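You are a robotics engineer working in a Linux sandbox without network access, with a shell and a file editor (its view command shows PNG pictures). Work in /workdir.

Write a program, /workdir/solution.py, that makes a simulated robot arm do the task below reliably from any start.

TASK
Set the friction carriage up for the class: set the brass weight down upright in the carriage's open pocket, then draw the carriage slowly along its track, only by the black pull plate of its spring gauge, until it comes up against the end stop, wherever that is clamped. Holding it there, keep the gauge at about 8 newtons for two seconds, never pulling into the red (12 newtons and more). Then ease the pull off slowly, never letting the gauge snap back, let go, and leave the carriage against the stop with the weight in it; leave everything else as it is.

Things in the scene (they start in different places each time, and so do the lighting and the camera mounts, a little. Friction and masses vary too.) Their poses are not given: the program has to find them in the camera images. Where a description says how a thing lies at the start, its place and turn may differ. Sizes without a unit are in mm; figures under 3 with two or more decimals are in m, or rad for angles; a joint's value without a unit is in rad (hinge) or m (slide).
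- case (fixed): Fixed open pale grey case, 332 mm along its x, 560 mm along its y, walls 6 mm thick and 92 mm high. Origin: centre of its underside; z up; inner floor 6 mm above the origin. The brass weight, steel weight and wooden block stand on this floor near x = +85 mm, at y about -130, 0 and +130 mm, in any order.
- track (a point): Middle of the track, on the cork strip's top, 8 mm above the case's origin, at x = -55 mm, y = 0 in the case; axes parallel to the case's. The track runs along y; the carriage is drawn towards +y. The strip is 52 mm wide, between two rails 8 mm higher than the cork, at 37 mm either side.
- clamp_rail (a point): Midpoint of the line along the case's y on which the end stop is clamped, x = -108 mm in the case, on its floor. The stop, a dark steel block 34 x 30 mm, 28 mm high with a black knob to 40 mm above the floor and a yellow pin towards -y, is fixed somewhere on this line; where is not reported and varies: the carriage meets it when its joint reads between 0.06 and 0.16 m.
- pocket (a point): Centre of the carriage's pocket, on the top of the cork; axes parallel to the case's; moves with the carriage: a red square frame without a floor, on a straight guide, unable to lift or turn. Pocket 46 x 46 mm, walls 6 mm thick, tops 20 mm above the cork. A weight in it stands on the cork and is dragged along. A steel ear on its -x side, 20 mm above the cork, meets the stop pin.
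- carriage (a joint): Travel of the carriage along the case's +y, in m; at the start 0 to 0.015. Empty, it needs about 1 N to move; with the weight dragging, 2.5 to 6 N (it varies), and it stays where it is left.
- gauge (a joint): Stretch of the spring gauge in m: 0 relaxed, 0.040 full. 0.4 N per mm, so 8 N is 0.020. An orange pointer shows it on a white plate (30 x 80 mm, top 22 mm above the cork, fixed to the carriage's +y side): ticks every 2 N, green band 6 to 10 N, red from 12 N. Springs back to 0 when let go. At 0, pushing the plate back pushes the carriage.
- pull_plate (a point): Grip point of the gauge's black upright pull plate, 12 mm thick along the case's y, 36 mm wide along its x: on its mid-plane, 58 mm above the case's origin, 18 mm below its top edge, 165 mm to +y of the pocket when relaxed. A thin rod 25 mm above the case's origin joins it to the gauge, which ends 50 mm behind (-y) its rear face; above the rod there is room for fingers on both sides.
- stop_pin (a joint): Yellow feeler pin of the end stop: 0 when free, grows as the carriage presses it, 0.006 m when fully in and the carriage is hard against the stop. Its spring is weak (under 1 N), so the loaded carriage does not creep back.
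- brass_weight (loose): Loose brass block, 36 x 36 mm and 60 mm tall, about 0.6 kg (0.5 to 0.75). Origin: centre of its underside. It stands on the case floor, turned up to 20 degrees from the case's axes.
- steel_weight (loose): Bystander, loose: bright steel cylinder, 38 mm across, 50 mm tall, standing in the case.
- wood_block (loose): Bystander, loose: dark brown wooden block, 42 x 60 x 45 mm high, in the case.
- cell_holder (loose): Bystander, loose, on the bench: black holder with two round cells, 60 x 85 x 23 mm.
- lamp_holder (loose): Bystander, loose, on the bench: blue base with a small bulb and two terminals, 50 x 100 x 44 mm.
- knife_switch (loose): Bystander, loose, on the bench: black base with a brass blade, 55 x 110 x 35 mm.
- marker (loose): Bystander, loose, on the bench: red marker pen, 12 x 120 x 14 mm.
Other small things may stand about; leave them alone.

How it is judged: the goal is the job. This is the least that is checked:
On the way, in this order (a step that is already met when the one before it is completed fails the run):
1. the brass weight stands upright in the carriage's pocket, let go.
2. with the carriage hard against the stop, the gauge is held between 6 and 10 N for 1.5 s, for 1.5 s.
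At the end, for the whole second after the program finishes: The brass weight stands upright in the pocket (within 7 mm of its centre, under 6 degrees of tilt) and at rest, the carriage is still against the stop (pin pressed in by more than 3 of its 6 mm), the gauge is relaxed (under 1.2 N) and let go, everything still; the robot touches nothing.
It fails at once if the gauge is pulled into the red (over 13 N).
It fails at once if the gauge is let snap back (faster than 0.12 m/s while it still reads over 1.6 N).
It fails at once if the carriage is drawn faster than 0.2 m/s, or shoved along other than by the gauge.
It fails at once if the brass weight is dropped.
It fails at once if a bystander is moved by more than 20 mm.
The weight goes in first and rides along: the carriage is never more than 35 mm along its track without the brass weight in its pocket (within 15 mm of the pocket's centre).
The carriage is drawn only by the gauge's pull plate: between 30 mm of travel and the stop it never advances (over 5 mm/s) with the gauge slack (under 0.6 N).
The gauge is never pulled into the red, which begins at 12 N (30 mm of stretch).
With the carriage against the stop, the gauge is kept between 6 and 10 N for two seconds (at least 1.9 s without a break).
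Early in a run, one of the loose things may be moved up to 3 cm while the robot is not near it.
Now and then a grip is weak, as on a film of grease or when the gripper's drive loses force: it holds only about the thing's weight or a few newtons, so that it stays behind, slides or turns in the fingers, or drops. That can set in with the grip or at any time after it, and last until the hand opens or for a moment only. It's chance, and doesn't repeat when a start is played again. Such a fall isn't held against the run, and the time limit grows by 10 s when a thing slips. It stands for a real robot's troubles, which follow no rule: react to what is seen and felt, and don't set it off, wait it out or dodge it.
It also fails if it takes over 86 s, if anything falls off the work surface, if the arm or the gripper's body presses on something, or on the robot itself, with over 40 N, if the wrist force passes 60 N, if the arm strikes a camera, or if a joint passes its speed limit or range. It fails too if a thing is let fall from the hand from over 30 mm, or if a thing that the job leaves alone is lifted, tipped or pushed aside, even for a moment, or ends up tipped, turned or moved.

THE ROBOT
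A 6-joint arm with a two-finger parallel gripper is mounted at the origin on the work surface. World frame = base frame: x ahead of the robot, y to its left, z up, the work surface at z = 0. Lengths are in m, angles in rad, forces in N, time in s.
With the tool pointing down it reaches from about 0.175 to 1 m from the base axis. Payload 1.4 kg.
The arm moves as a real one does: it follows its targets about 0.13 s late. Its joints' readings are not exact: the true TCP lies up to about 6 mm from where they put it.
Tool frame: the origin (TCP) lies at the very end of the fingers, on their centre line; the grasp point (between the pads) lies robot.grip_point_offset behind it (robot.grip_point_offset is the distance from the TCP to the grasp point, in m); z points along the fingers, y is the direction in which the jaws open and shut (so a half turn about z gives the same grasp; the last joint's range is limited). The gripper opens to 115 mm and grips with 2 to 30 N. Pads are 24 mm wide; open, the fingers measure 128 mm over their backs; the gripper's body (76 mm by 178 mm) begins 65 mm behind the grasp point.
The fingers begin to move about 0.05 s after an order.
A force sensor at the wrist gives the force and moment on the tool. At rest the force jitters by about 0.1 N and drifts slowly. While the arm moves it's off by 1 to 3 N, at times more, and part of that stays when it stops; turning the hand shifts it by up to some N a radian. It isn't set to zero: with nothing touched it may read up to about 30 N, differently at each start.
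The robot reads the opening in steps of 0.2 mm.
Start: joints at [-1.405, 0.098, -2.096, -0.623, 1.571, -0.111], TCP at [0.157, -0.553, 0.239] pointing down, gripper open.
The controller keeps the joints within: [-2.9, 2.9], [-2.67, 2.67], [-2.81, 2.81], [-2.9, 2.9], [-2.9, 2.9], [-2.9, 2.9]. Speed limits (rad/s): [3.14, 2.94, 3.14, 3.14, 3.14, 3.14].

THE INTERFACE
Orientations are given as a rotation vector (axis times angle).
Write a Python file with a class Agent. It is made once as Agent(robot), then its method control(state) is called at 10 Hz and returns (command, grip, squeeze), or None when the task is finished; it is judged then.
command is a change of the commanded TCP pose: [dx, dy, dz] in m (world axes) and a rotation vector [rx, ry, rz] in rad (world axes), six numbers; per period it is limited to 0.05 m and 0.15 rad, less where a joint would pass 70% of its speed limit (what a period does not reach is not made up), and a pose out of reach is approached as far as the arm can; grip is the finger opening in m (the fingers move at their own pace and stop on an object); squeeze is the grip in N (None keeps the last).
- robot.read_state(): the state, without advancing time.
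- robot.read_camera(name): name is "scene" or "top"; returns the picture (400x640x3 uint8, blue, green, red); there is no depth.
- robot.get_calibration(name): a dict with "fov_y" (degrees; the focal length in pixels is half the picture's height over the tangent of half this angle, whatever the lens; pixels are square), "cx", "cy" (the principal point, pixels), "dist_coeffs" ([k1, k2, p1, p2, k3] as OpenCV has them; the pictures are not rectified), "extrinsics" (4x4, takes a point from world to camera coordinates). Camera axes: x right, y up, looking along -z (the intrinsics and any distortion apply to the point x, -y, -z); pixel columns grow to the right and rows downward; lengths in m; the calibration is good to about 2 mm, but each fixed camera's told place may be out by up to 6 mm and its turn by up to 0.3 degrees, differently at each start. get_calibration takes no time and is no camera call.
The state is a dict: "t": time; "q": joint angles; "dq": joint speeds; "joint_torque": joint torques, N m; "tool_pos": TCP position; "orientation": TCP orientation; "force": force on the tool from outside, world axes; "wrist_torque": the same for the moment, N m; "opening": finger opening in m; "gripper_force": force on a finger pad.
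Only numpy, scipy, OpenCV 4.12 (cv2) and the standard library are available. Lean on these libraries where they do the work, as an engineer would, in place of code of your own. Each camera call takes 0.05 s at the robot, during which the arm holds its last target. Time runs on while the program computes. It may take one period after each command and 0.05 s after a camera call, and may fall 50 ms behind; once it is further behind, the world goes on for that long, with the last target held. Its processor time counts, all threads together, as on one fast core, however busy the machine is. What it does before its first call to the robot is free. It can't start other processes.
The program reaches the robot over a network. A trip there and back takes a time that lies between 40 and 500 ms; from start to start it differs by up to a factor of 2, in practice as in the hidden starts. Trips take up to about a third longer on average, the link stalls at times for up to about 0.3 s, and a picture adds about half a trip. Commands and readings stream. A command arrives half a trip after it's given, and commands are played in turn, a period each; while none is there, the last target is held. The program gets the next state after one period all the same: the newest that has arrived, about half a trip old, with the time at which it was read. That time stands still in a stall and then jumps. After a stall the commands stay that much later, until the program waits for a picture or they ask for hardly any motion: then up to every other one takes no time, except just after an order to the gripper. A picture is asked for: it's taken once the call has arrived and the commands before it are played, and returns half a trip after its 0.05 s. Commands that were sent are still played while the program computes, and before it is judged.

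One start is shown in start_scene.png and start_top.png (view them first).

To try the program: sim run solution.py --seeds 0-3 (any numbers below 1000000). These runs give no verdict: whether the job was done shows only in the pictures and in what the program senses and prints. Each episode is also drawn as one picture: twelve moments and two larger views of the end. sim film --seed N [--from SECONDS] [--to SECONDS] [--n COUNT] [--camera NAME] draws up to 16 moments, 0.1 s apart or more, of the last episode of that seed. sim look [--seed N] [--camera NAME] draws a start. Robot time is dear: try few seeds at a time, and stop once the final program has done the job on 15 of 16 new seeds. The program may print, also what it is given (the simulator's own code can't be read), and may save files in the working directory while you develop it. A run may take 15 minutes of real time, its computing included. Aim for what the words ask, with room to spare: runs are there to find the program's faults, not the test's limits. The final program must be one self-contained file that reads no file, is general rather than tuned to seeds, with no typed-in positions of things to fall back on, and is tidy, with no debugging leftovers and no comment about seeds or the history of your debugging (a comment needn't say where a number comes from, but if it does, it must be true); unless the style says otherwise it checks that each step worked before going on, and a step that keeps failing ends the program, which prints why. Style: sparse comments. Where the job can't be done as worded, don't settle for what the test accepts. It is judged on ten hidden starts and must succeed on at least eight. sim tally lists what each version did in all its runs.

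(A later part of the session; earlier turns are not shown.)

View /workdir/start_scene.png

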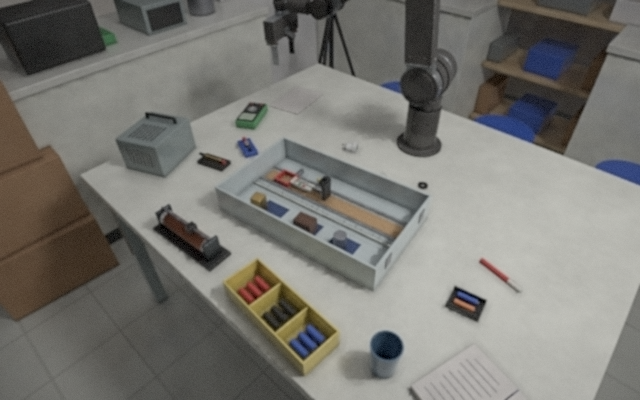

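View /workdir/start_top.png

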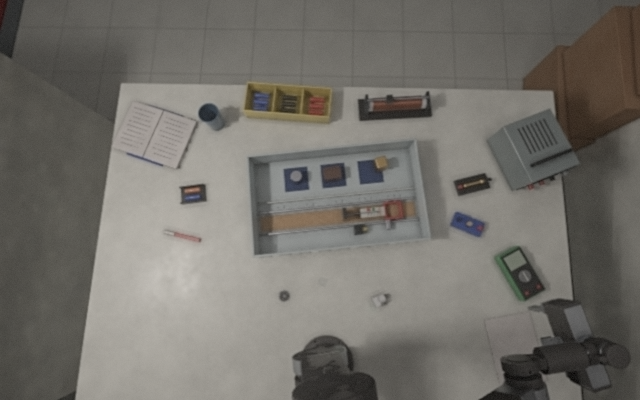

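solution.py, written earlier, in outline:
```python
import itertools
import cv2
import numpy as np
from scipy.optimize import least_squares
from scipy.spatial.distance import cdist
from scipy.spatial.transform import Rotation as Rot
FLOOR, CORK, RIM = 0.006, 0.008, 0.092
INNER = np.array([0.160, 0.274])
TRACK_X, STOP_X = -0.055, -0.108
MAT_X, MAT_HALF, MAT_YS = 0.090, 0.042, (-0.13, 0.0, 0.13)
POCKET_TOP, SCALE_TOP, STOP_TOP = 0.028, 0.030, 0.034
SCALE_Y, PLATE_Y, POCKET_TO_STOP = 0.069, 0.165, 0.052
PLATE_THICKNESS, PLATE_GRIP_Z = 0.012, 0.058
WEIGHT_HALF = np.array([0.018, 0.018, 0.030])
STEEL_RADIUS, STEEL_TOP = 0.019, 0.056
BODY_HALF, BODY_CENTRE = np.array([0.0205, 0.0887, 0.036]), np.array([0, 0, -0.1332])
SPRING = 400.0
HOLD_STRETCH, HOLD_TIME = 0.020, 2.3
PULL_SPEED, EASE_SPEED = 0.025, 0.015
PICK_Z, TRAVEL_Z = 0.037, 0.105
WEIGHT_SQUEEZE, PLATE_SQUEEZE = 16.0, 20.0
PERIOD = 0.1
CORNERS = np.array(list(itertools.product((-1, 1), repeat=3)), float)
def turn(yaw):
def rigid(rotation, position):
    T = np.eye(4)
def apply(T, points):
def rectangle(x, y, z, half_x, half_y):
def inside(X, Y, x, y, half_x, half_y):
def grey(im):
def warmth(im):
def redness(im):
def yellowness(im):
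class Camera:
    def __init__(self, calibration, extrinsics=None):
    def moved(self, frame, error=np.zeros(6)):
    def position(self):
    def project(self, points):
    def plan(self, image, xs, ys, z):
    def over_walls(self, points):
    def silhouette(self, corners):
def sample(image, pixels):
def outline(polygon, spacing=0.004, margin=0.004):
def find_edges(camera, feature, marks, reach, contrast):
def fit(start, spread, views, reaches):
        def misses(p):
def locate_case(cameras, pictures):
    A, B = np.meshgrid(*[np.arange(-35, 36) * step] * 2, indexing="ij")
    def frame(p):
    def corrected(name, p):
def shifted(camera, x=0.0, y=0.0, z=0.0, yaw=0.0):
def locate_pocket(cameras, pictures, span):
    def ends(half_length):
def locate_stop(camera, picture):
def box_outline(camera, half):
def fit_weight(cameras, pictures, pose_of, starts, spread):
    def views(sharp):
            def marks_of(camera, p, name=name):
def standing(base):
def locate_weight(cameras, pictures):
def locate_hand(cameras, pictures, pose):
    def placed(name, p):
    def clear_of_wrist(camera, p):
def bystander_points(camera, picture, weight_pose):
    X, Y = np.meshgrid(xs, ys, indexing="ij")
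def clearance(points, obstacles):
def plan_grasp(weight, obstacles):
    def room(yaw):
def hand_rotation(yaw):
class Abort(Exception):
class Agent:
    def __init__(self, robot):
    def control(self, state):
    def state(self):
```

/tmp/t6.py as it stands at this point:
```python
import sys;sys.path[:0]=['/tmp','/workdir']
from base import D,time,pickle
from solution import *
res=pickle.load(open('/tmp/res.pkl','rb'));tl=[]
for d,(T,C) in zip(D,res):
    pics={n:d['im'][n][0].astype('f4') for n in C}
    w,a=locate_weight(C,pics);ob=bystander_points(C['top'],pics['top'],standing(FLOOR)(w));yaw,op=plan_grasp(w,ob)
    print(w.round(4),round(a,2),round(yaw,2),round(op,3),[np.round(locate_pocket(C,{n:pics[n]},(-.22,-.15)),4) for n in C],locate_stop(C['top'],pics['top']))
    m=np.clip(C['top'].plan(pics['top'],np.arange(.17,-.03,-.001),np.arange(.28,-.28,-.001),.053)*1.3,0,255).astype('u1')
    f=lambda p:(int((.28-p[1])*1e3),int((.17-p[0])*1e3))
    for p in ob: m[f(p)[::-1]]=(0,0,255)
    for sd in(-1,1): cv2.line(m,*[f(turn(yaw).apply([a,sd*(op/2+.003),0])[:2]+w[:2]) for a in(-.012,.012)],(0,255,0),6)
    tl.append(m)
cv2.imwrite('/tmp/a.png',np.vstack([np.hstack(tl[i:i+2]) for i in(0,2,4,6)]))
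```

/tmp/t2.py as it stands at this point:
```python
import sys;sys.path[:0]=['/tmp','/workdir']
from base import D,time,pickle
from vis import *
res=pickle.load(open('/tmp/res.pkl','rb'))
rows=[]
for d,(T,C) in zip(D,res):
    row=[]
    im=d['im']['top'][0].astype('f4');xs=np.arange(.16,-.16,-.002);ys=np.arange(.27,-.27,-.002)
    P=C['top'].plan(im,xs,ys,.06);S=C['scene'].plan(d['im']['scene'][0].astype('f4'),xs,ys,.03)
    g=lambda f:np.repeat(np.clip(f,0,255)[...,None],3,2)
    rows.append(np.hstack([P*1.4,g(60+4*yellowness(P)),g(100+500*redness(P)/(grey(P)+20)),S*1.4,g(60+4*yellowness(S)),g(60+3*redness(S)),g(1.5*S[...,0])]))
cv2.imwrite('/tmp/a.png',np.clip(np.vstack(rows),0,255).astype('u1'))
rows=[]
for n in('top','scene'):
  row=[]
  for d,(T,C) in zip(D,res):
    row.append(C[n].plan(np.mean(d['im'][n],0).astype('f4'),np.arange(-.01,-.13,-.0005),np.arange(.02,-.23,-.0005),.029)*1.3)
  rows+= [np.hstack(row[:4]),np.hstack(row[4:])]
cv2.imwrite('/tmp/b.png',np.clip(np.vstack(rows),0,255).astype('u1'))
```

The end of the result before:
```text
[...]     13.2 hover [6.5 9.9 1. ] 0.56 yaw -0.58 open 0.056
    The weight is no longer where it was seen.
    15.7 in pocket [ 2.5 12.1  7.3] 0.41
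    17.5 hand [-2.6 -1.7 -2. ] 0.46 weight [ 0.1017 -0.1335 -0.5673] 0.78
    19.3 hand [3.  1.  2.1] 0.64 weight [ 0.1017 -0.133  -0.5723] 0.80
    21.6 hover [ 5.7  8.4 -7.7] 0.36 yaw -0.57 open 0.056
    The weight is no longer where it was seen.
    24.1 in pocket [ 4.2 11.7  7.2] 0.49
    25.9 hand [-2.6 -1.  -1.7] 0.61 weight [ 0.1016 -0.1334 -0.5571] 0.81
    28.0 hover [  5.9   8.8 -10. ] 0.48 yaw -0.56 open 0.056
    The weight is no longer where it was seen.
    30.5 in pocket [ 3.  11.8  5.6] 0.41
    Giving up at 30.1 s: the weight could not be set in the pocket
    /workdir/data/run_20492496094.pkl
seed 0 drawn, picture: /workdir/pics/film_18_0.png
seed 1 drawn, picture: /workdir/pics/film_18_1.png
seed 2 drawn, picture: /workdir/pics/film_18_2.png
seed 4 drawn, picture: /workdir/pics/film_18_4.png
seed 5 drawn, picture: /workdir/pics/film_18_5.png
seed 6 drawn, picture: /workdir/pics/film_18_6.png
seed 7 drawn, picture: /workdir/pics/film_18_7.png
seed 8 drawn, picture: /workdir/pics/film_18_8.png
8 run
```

```bash
cd /workdir; cat > /tmp/lib.py <<'E'
import sys;sys.path[:0]=['/workdir']
import pickle,glob,time
from solution import *
np.set_printoptions(precision=1,suppress=True,linewidth=200,floatmode='fixed')
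R={3:'20330659452',0:'20446322400',1:'20444801550',2:'20461274253',4:'20440777471',5:'20467038476',6:'20482050423',7:'20477732459',8:'20492496094'}
def load(k):
    d=pickle.load(open(f'/workdir/data/run_{R.get(k,k)}.pkl','rb'));d['C']={n:Camera(*c) for n,c in d['cams'].items()}
    d['S']=[]
    for ims,st,off in d['shots']:
        pose=np.linalg.inv(d['case'])@rigid(Rot.from_rotvec(st['orientation']),st['tool_pos']);pose[:3,3]+=off
        d['S'].append(({n:im.astype('f4') for n,im in ims.items()},st,pose))
    return d
def crop(cam,im,P,w=60,h=50,k=5,txt='',pts=()):
    c=cam.project(np.array(P,float)).round();t=cv2.resize(cv2.getRectSubPix(np.clip(im*1.3,0,255).astype('u1'),(w+1,h+1),tuple(map(float,c))),None,fx=k,fy=k,interpolation=cv2.INTER_CUBIC)
    for p in pts: cv2.circle(t,tuple(((p-c+[w/2+.5,h/2+.5])*k-.5).round().astype(int).tolist()),1,(0,255,0),-1)
    cv2.putText(t,txt,(5,20),0,.6,(0,255,255),2);return t
def sheet(tl,n,f='/tmp/a.png'):
    tl=list(tl)
    while len(tl)%n: tl.append(tl[0]*0)
    cv2.imwrite(f,np.vstack([np.hstack(tl[i:i+n]) for i in range(0,len(tl),n)]))
E
cat > /tmp/t7.py <<'E'
from lib import *
a=[];b=[]
for k in R:
    d=load(k);C=d['C']
    p,st,pose=d['S'][2];a.append(crop(C['scene'],p['scene'],[*pose[:2,3],.05],txt=f'{k} hover'))
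    for p,st,pose in d['S']:
        if pose[2,3]<.055 and 'scene' in p: a.append(crop(C['scene'],p['scene'],[TRACK_X,d['at_stop']+.08,.04],txt=f'{k} pull'));break
    for p,st,pose in d['S']:
        if .06<pose[2,3]<.104 and pose[1,3]<-.17: a.append(crop(C['scene'],p['scene'],pose[:3,3],txt=f'{k} held'));break
    p,st,pose=d['S'][1]
    if k in(8,4,2,6):
      for n in C:
        e,_=locate_hand(C,p,pose);cam=C[n].moved(rigid(turn(0),e)@pose@rigid(turn(0),BODY_CENTRE));b.append(crop(cam,p[n],[0,0,0],w=100,h=80,k=5,txt=str(k),pts=cam.project(box_outline(cam,BODY_HALF)[:,0])))
sheet(a,6);sheet(b,4,'/tmp/b.png')
E
python3 /tmp/t7.py
```

View /tmp/a.png

View /tmp/b.png

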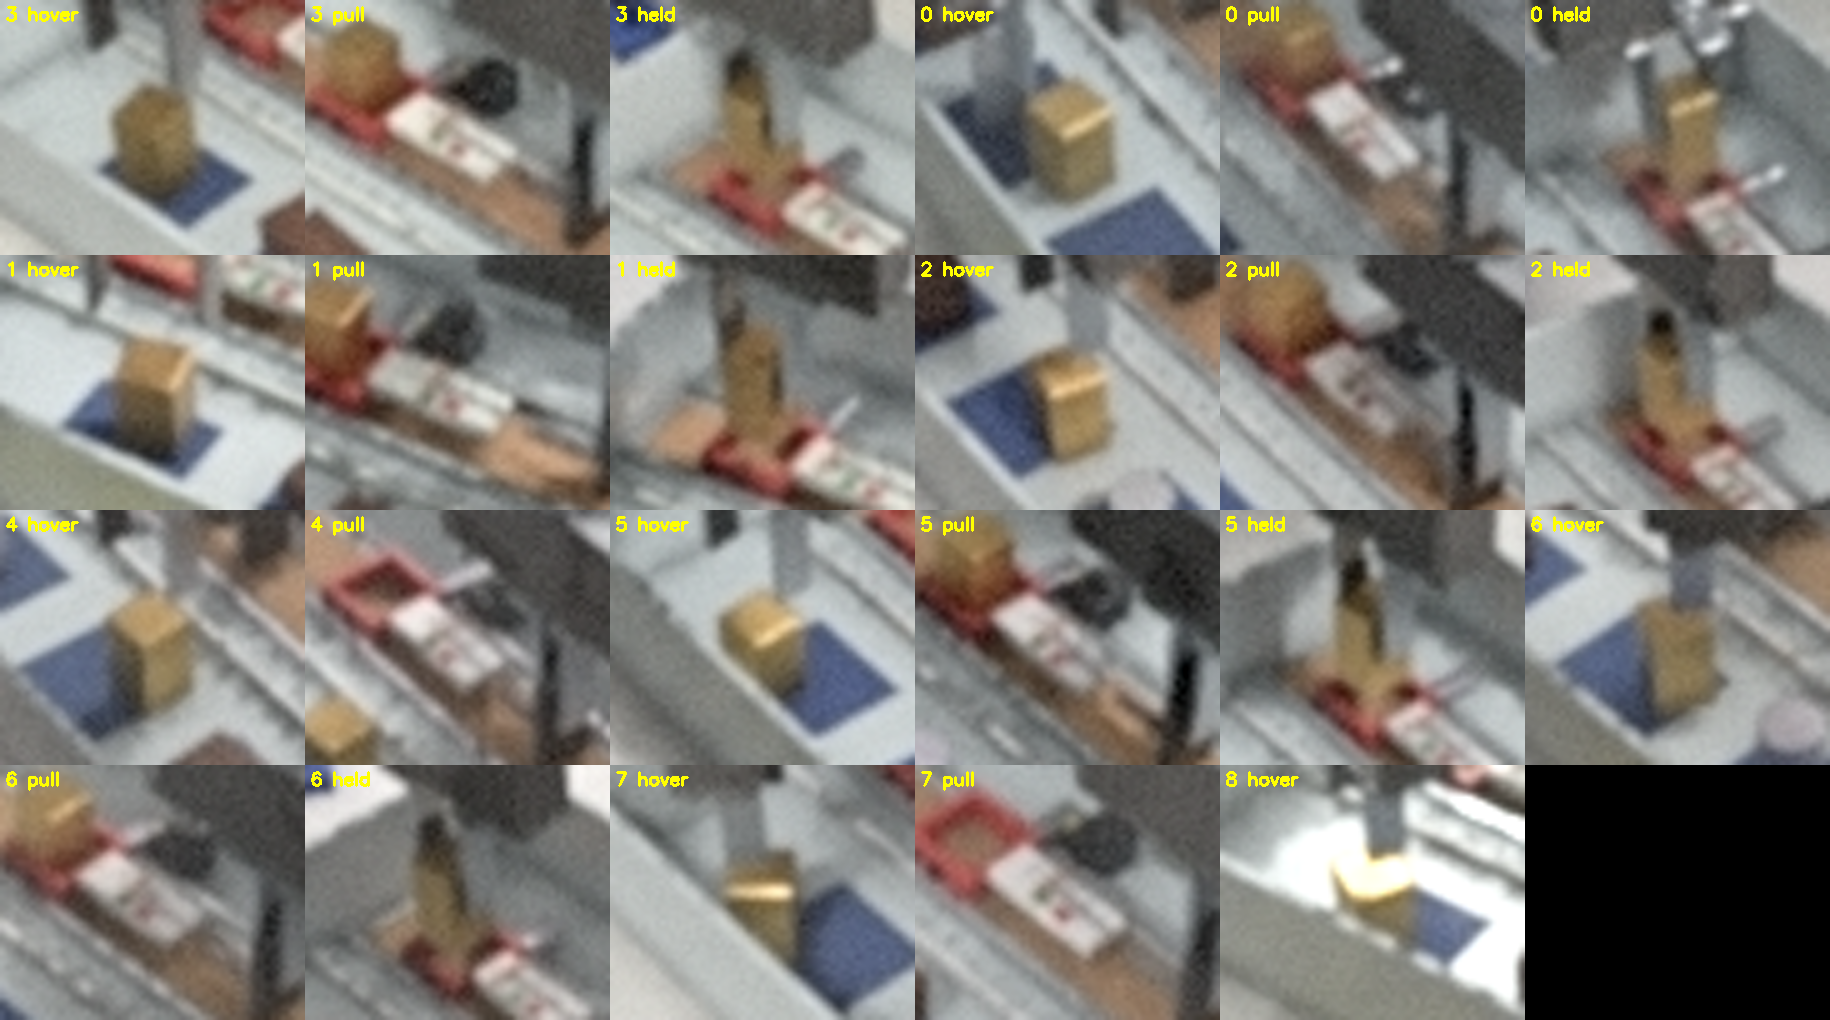

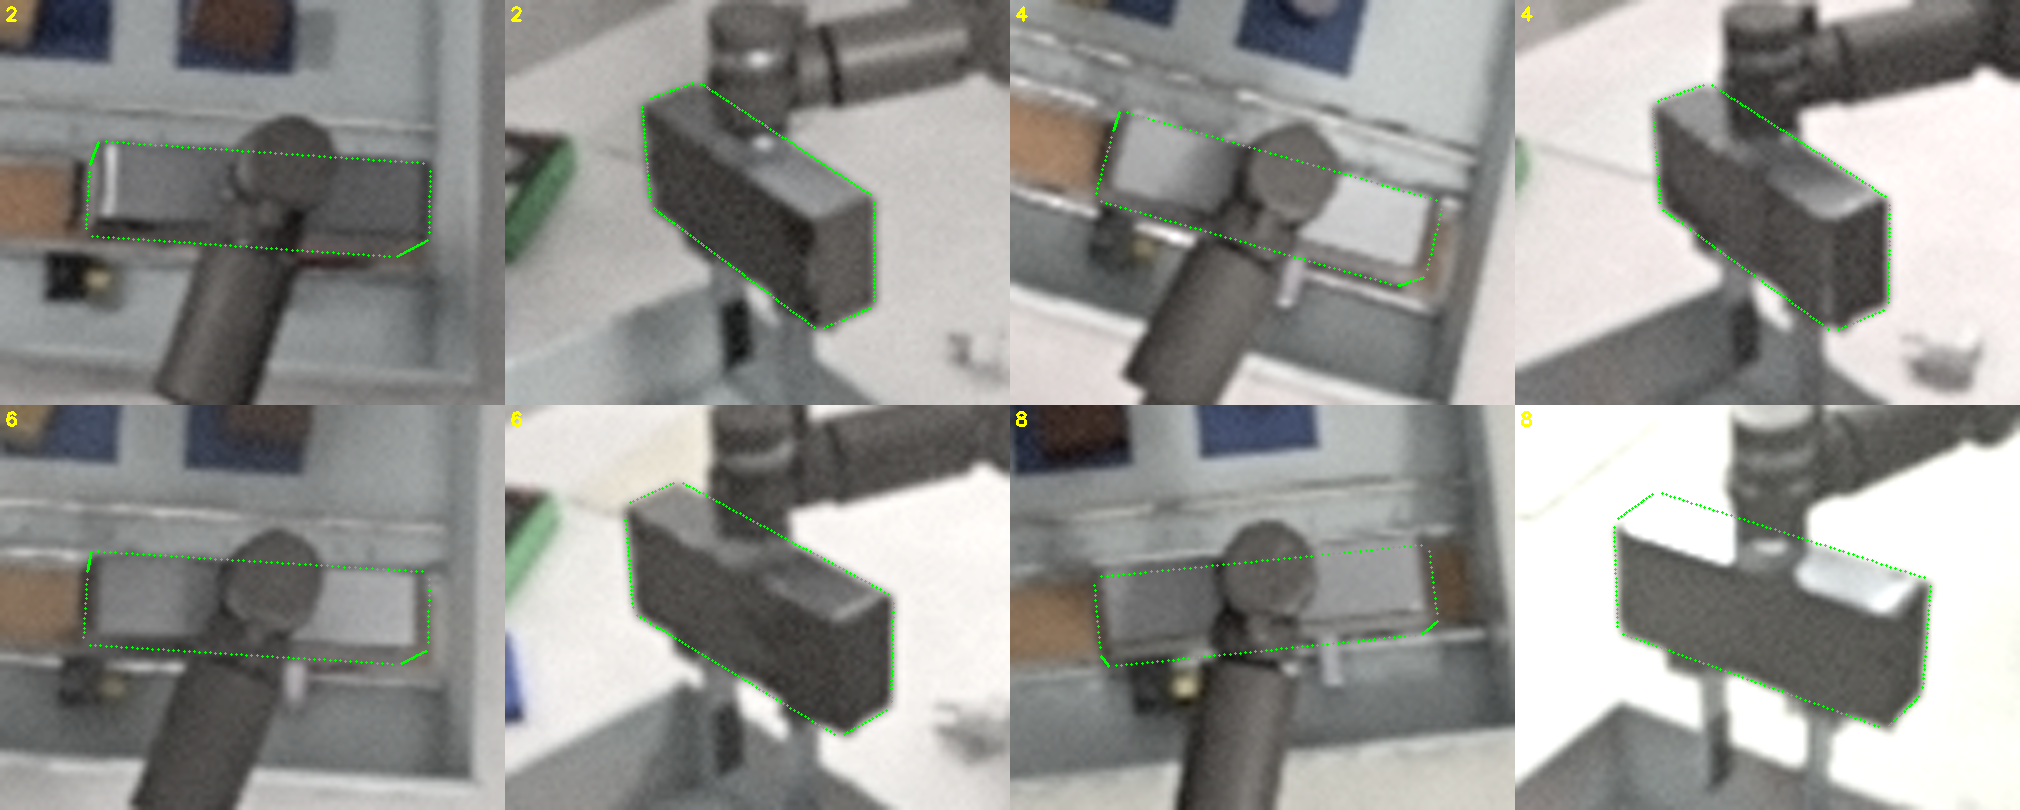

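```bash
cd /workdir; cat > /tmp/t8.py <<'E'
from lib import *
def lh(C,shots,mode,B=None):
    def mk(camera,p):
        m=box_outline(camera,BODY_HALF);return m[abs(m[:,0,1])>.045]
    views=[]
    for pics,pose in shots:
        for n,im in pics.items():
            f={'g':(-grey(im),8),'g14':(-grey(im),16),'log':(-100*np.log(grey(im)+5),12)}[mode]
            views.append((lambda p,n=n,pose=pose:C[n].moved(rigid(turn(0),p)@pose@rigid(turn(0),BODY_CENTRE)),mk,*f))
    return fit([0,0,-.002],[.01]*3,views,(6,4,2.5,1.5))
for k in R:
    d=load(k);C=d['C'];sh=[]
    for (p,st,pose),(_,_,off) in zip(d['S'][1:],d['shots'][1:]):
        if len(p)==2: pose=pose.copy();pose[:3,3]-=off;sh.append((p,pose))
    print(k,'joint',lh(C,sh,'g')[0]*1e3)
    for s in sh: print('   ',s[1][:3,3]*1e3,*[f'{lh(C,[s],m)[0]*1e3} {lh(C,[s],m)[1]:.2f}' for m in('g','g14','log')],sep='\t')
E
OMP_NUM_THREADS=1 python3 /tmp/t8.py
```

```text
3 joint [ 0.9  0.8 -1.5]
   	[ -85.0 -111.0  125.9]	[ 1.3  0.2 -2.0] 0.83	[ 1.3  0.1 -2.1] 0.79	[ 1.7 -0.1 -1.8] 0.79
   	[ -55.8 -183.8   75.2]	[ 1.2  0.3 -2.5] 0.80	[ 1.1  0.3 -2.4] 0.76	[ 1.5 -0.0 -1.9] 0.80
   	[-56.2 -18.7 106.9]	[ 0.9  0.6 -1.9] 0.90	[ 1.0  0.8 -1.8] 0.85	[ 1.3  0.6 -1.5] 0.92
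   	[-56.3  89.9  48.5]	[ 0.4  1.1 -1.3] 0.84	[ 0.3  1.1 -1.2] 0.80	[1.6 1.4 0.1] 0.85
   	[-56.3  93.9  48.6]	[ 0.4  1.1 -1.4] 0.79	[ 0.3  1.1 -1.4] 0.75	[2.0 1.3 0.1] 0.80
   	[-86.3 199.8 126.8]	[-1.1 -0.0 -2.3] 0.89	[-1.1 -0.0 -2.2] 0.89	[-0.8  0.1 -1.9] 0.89
0 joint [ 0.7  1.3 -2.2]
   	[ -84.7 -110.8  125.9]	[ 0.3  0.6 -3.0] 0.79	[ 0.3  0.7 -3.0] 0.75	[ 0.4  0.6 -2.9] 0.80
   	[ -55.0 -182.3   76.0]	[ 0.7  1.5 -1.6] 0.63	[ 0.6  1.8 -2.0] 0.60	[ 0.6  1.7 -0.2] 0.60
   	[-55.3 -17.2 107.9]	[ 0.6  1.2 -2.6] 0.86	[ 0.7  1.2 -2.4] 0.73	[ 0.6  1.2 -2.6] 0.80
   	[-55.4 111.9 127.5]	[ 1.1  1.7 -1.4] 0.77	[ 1.1  1.8 -1.3] 0.69	[ 1.2  2.0 -1.2] 0.73
1 joint [-1.7 10.1 -2.2]
   	[ -85.0 -110.8  125.9]	[-1.1 10.3 -2.1] 0.75	[-0.8 10.5 -2.0] 0.70	[-1.1  9.9 -2.6] 0.62
   	[ -53.3 -199.2   75.5]	[-1.5 10.5 -3.1] 0.86	[-1.6 10.5 -3.1] 0.82	[-1.4 10.3 -3.3] 0.76
   	[-53.8 -34.2 107.2]	[-1.8 10.1 -1.8] 0.79	[-1.9 10.1 -1.5] 0.77	[-1.7  9.8 -1.6] 0.70
   	[-53.7  65.4 127.1]	[-2.4  9.8 -1.5] 0.82	[-2.4  9.8 -1.4] 0.75	[-2.8  9.7 -0.9] 0.78
2 joint [-2.4  4.3 -0.9]
   	[ -84.8 -111.0  125.9]	[-2.4  3.7 -0.9] 0.65	[-2.6  3.6 -1.0] 0.63	[-2.3  3.6 -0.4] 0.63
   	[-52.1 -24.9 105.9]	[-2.7  4.2 -1.0] 0.82	[-2.7  4.1 -1.0] 0.80	[-2.6  4.3 -0.7] 0.83
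   	[ -82.4 -113.3  125.7]	[-2.7  3.6 -1.6] 0.65	[-2.9  3.6 -1.6] 0.61	[-2.2  3.8 -0.8] 0.63
   	[-52.2 -25.1 106.9]	[-2.2  4.5 -0.4] 0.82	[-2.4  4.2 -0.4] 0.79	[-2.2  4.3 -0.3] 0.82
   	[ -82.4 -113.6  126.7]	[-2.0  4.7 -0.6] 0.65	[-2.1  4.6 -0.8] 0.65	[-1.5  4.4 -0.0] 0.66
   	[ -52.6 -191.3   74.1]	[-1.8  4.4 -0.5] 0.77	[-1.7  4.4 -0.5] 0.61	[-1.6  4.3 -0.1] 0.73
   	[-53.0 -26.4 105.9]	[-2.5  4.5 -1.0] 0.82	[-2.6  4.5 -0.7] 0.78	[-2.5  4.2 -0.7] 0.79
   	[-53.1  96.7 125.6]	[-3.1  4.0 -1.3] 0.73	[-2.8  4.2 -0.9] 0.69	[-2.9  4.2 -0.4] 0.76
4 joint [-3.9  0.8 -1.8]
   	[ -84.7 -110.9  125.9]	[-3.7  0.8 -2.3] 0.51	[-6.2 -2.4 -4.5] 0.49	[-7.1 -2.8 -5.6] 0.39
   	[-50.6 -23.8 107.6]	[-3.8  1.1 -1.9] 0.84	[-3.8  1.0 -2.0] 0.79	[-3.6  1.1 -2.0] 0.81
   	[-51.1  71.3 127.2]	[-4.1  0.5 -1.5] 0.84	[-4.0  0.5 -1.5] 0.79	[-4.0  0.7 -1.4] 0.82
5 joint [-1.0  1.4 -2.4]
   	[ -84.8 -110.8  125.9]	[-1.0  1.5 -2.5] 0.81	[-0.9  1.6 -2.5] 0.80	[-0.4  1.3 -2.3] 0.81
   	[ -53.7 -191.5   75.6]	[-1.0  1.2 -2.1] 0.85	[-1.0  1.2 -2.2] 0.80	[-0.9  1.2 -2.0] 0.79
   	[-54.0 -26.7 107.4]	[-1.1  1.5 -2.7] 0.87	[-1.1  1.5 -2.6] 0.81	[-0.6  1.7 -2.5] 0.80
6 joint [-0.6  1.8 -1.4]
   	[ -84.8 -110.8  125.9]	[ 0.1  1.2 -1.0] 0.62	[ 0.8  1.8 -0.3] 0.62	[ 1.5  1.3 -0.6] 0.51
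   	[ -54.7 -191.9   74.2]	[ 0.2  2.3 -1.0] 0.81	[ 0.2  2.5 -1.2] 0.75	[-0.0  2.0 -0.5] 0.66
   	[-55.1 -26.8 105.9]	[-0.8  2.0 -1.5] 0.86	[-0.8  2.0 -1.7] 0.76	[-0.8  2.2 -1.9] 0.82
   	[-55.2  88.0 125.7]	[-2.5  1.0 -2.4] 0.87	[-2.5  1.0 -2.3] 0.86	[-2.5  1.2 -2.6] 0.85
7 joint [-4.4  0.9 -2.1]
   	[ -84.8 -110.8  125.9]	[-4.4  0.7 -2.3] 0.86	[-4.4  0.8 -2.2] 0.82	[-4.5  0.8 -2.3] 0.86
   	[-50.2 -31.2 107.5]	[-4.9  0.5 -2.5] 0.91	[-5.2  0.4 -2.8] 0.89	[-5.0  0.5 -2.5] 0.86
   	[ -80.4 -110.7  127.3]	[-4.0  0.8 -2.1] 0.87	[-4.1  0.8 -2.0] 0.80	[-4.0  0.9 -2.1] 0.82
   	[-50.9 -31.4 107.1]	[-4.8  0.7 -2.5] 0.89	[-4.9  0.6 -2.4] 0.86	[-4.8  0.7 -2.4] 0.90
   	[-51.1 106.3 126.7]	[-3.8  1.5 -1.2] 0.82	[-4.0  1.4 -1.3] 0.75	[-4.3  1.4 -1.5] 0.78
8 joint [ 3.6  0.8 -1.2]
   	[ -85.0 -110.8  125.9]	[-2.3 -1.5 -5.2] 0.59	[-2.5 -1.5 -5.5] 0.56	[-2.5 -1.7 -4.8] 0.55
   	[-52.5 -18.4 110.2]	[ 2.3  0.3 -2.1] 0.61	[ 2.5  0.2 -2.0] 0.54	[ 2.9 -0.2 -1.1] 0.57
   	[ -82.6 -108.3  130.1]	[ 5.1  1.6 -0.3] 0.62	[ 4.8  1.5 -0.5] 0.51	[-4.9 -3.1 -6.7] 0.55
   	[-49.8 -17.4 112.4]	[ 3.4  0.6 -1.8] 0.73	[ 2.9  0.4 -2.0] 0.65	[ 3.2 -0.4 -1.2] 0.59
   	[ -80.0 -107.3  132.2]	[ 4.2  0.8 -1.0] 0.59	[ 4.0  0.9 -1.3] 0.53	[ 4.3  0.1 -0.6] 0.53
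   	[-80.0 -57.4 132.4]	[-2.3 -1.8 -5.3] 0.59	[ 1.0  0.0 -3.1] 0.56	[ 0.4 -1.0 -2.8] 0.50
   	[-52.8 -18.4 110.2]	[ 3.0  0.4 -1.4] 0.63	[ 2.8  0.3 -1.4] 0.56	[ 3.7 -0.1 -0.7] 0.58
   	[ -83.0 -108.2  130.0]	[ 5.5  1.7 -0.1] 0.60	[-4.7 -2.6 -7.2] 0.57	[-4.6 -3.0 -6.2] 0.56
   	[-50.2 -17.5 112.0]	[ 3.3  0.8 -1.3] 0.73	[ 3.3  0.8 -1.2] 0.65	[ 3.2 -0.2 -0.6] 0.60
```

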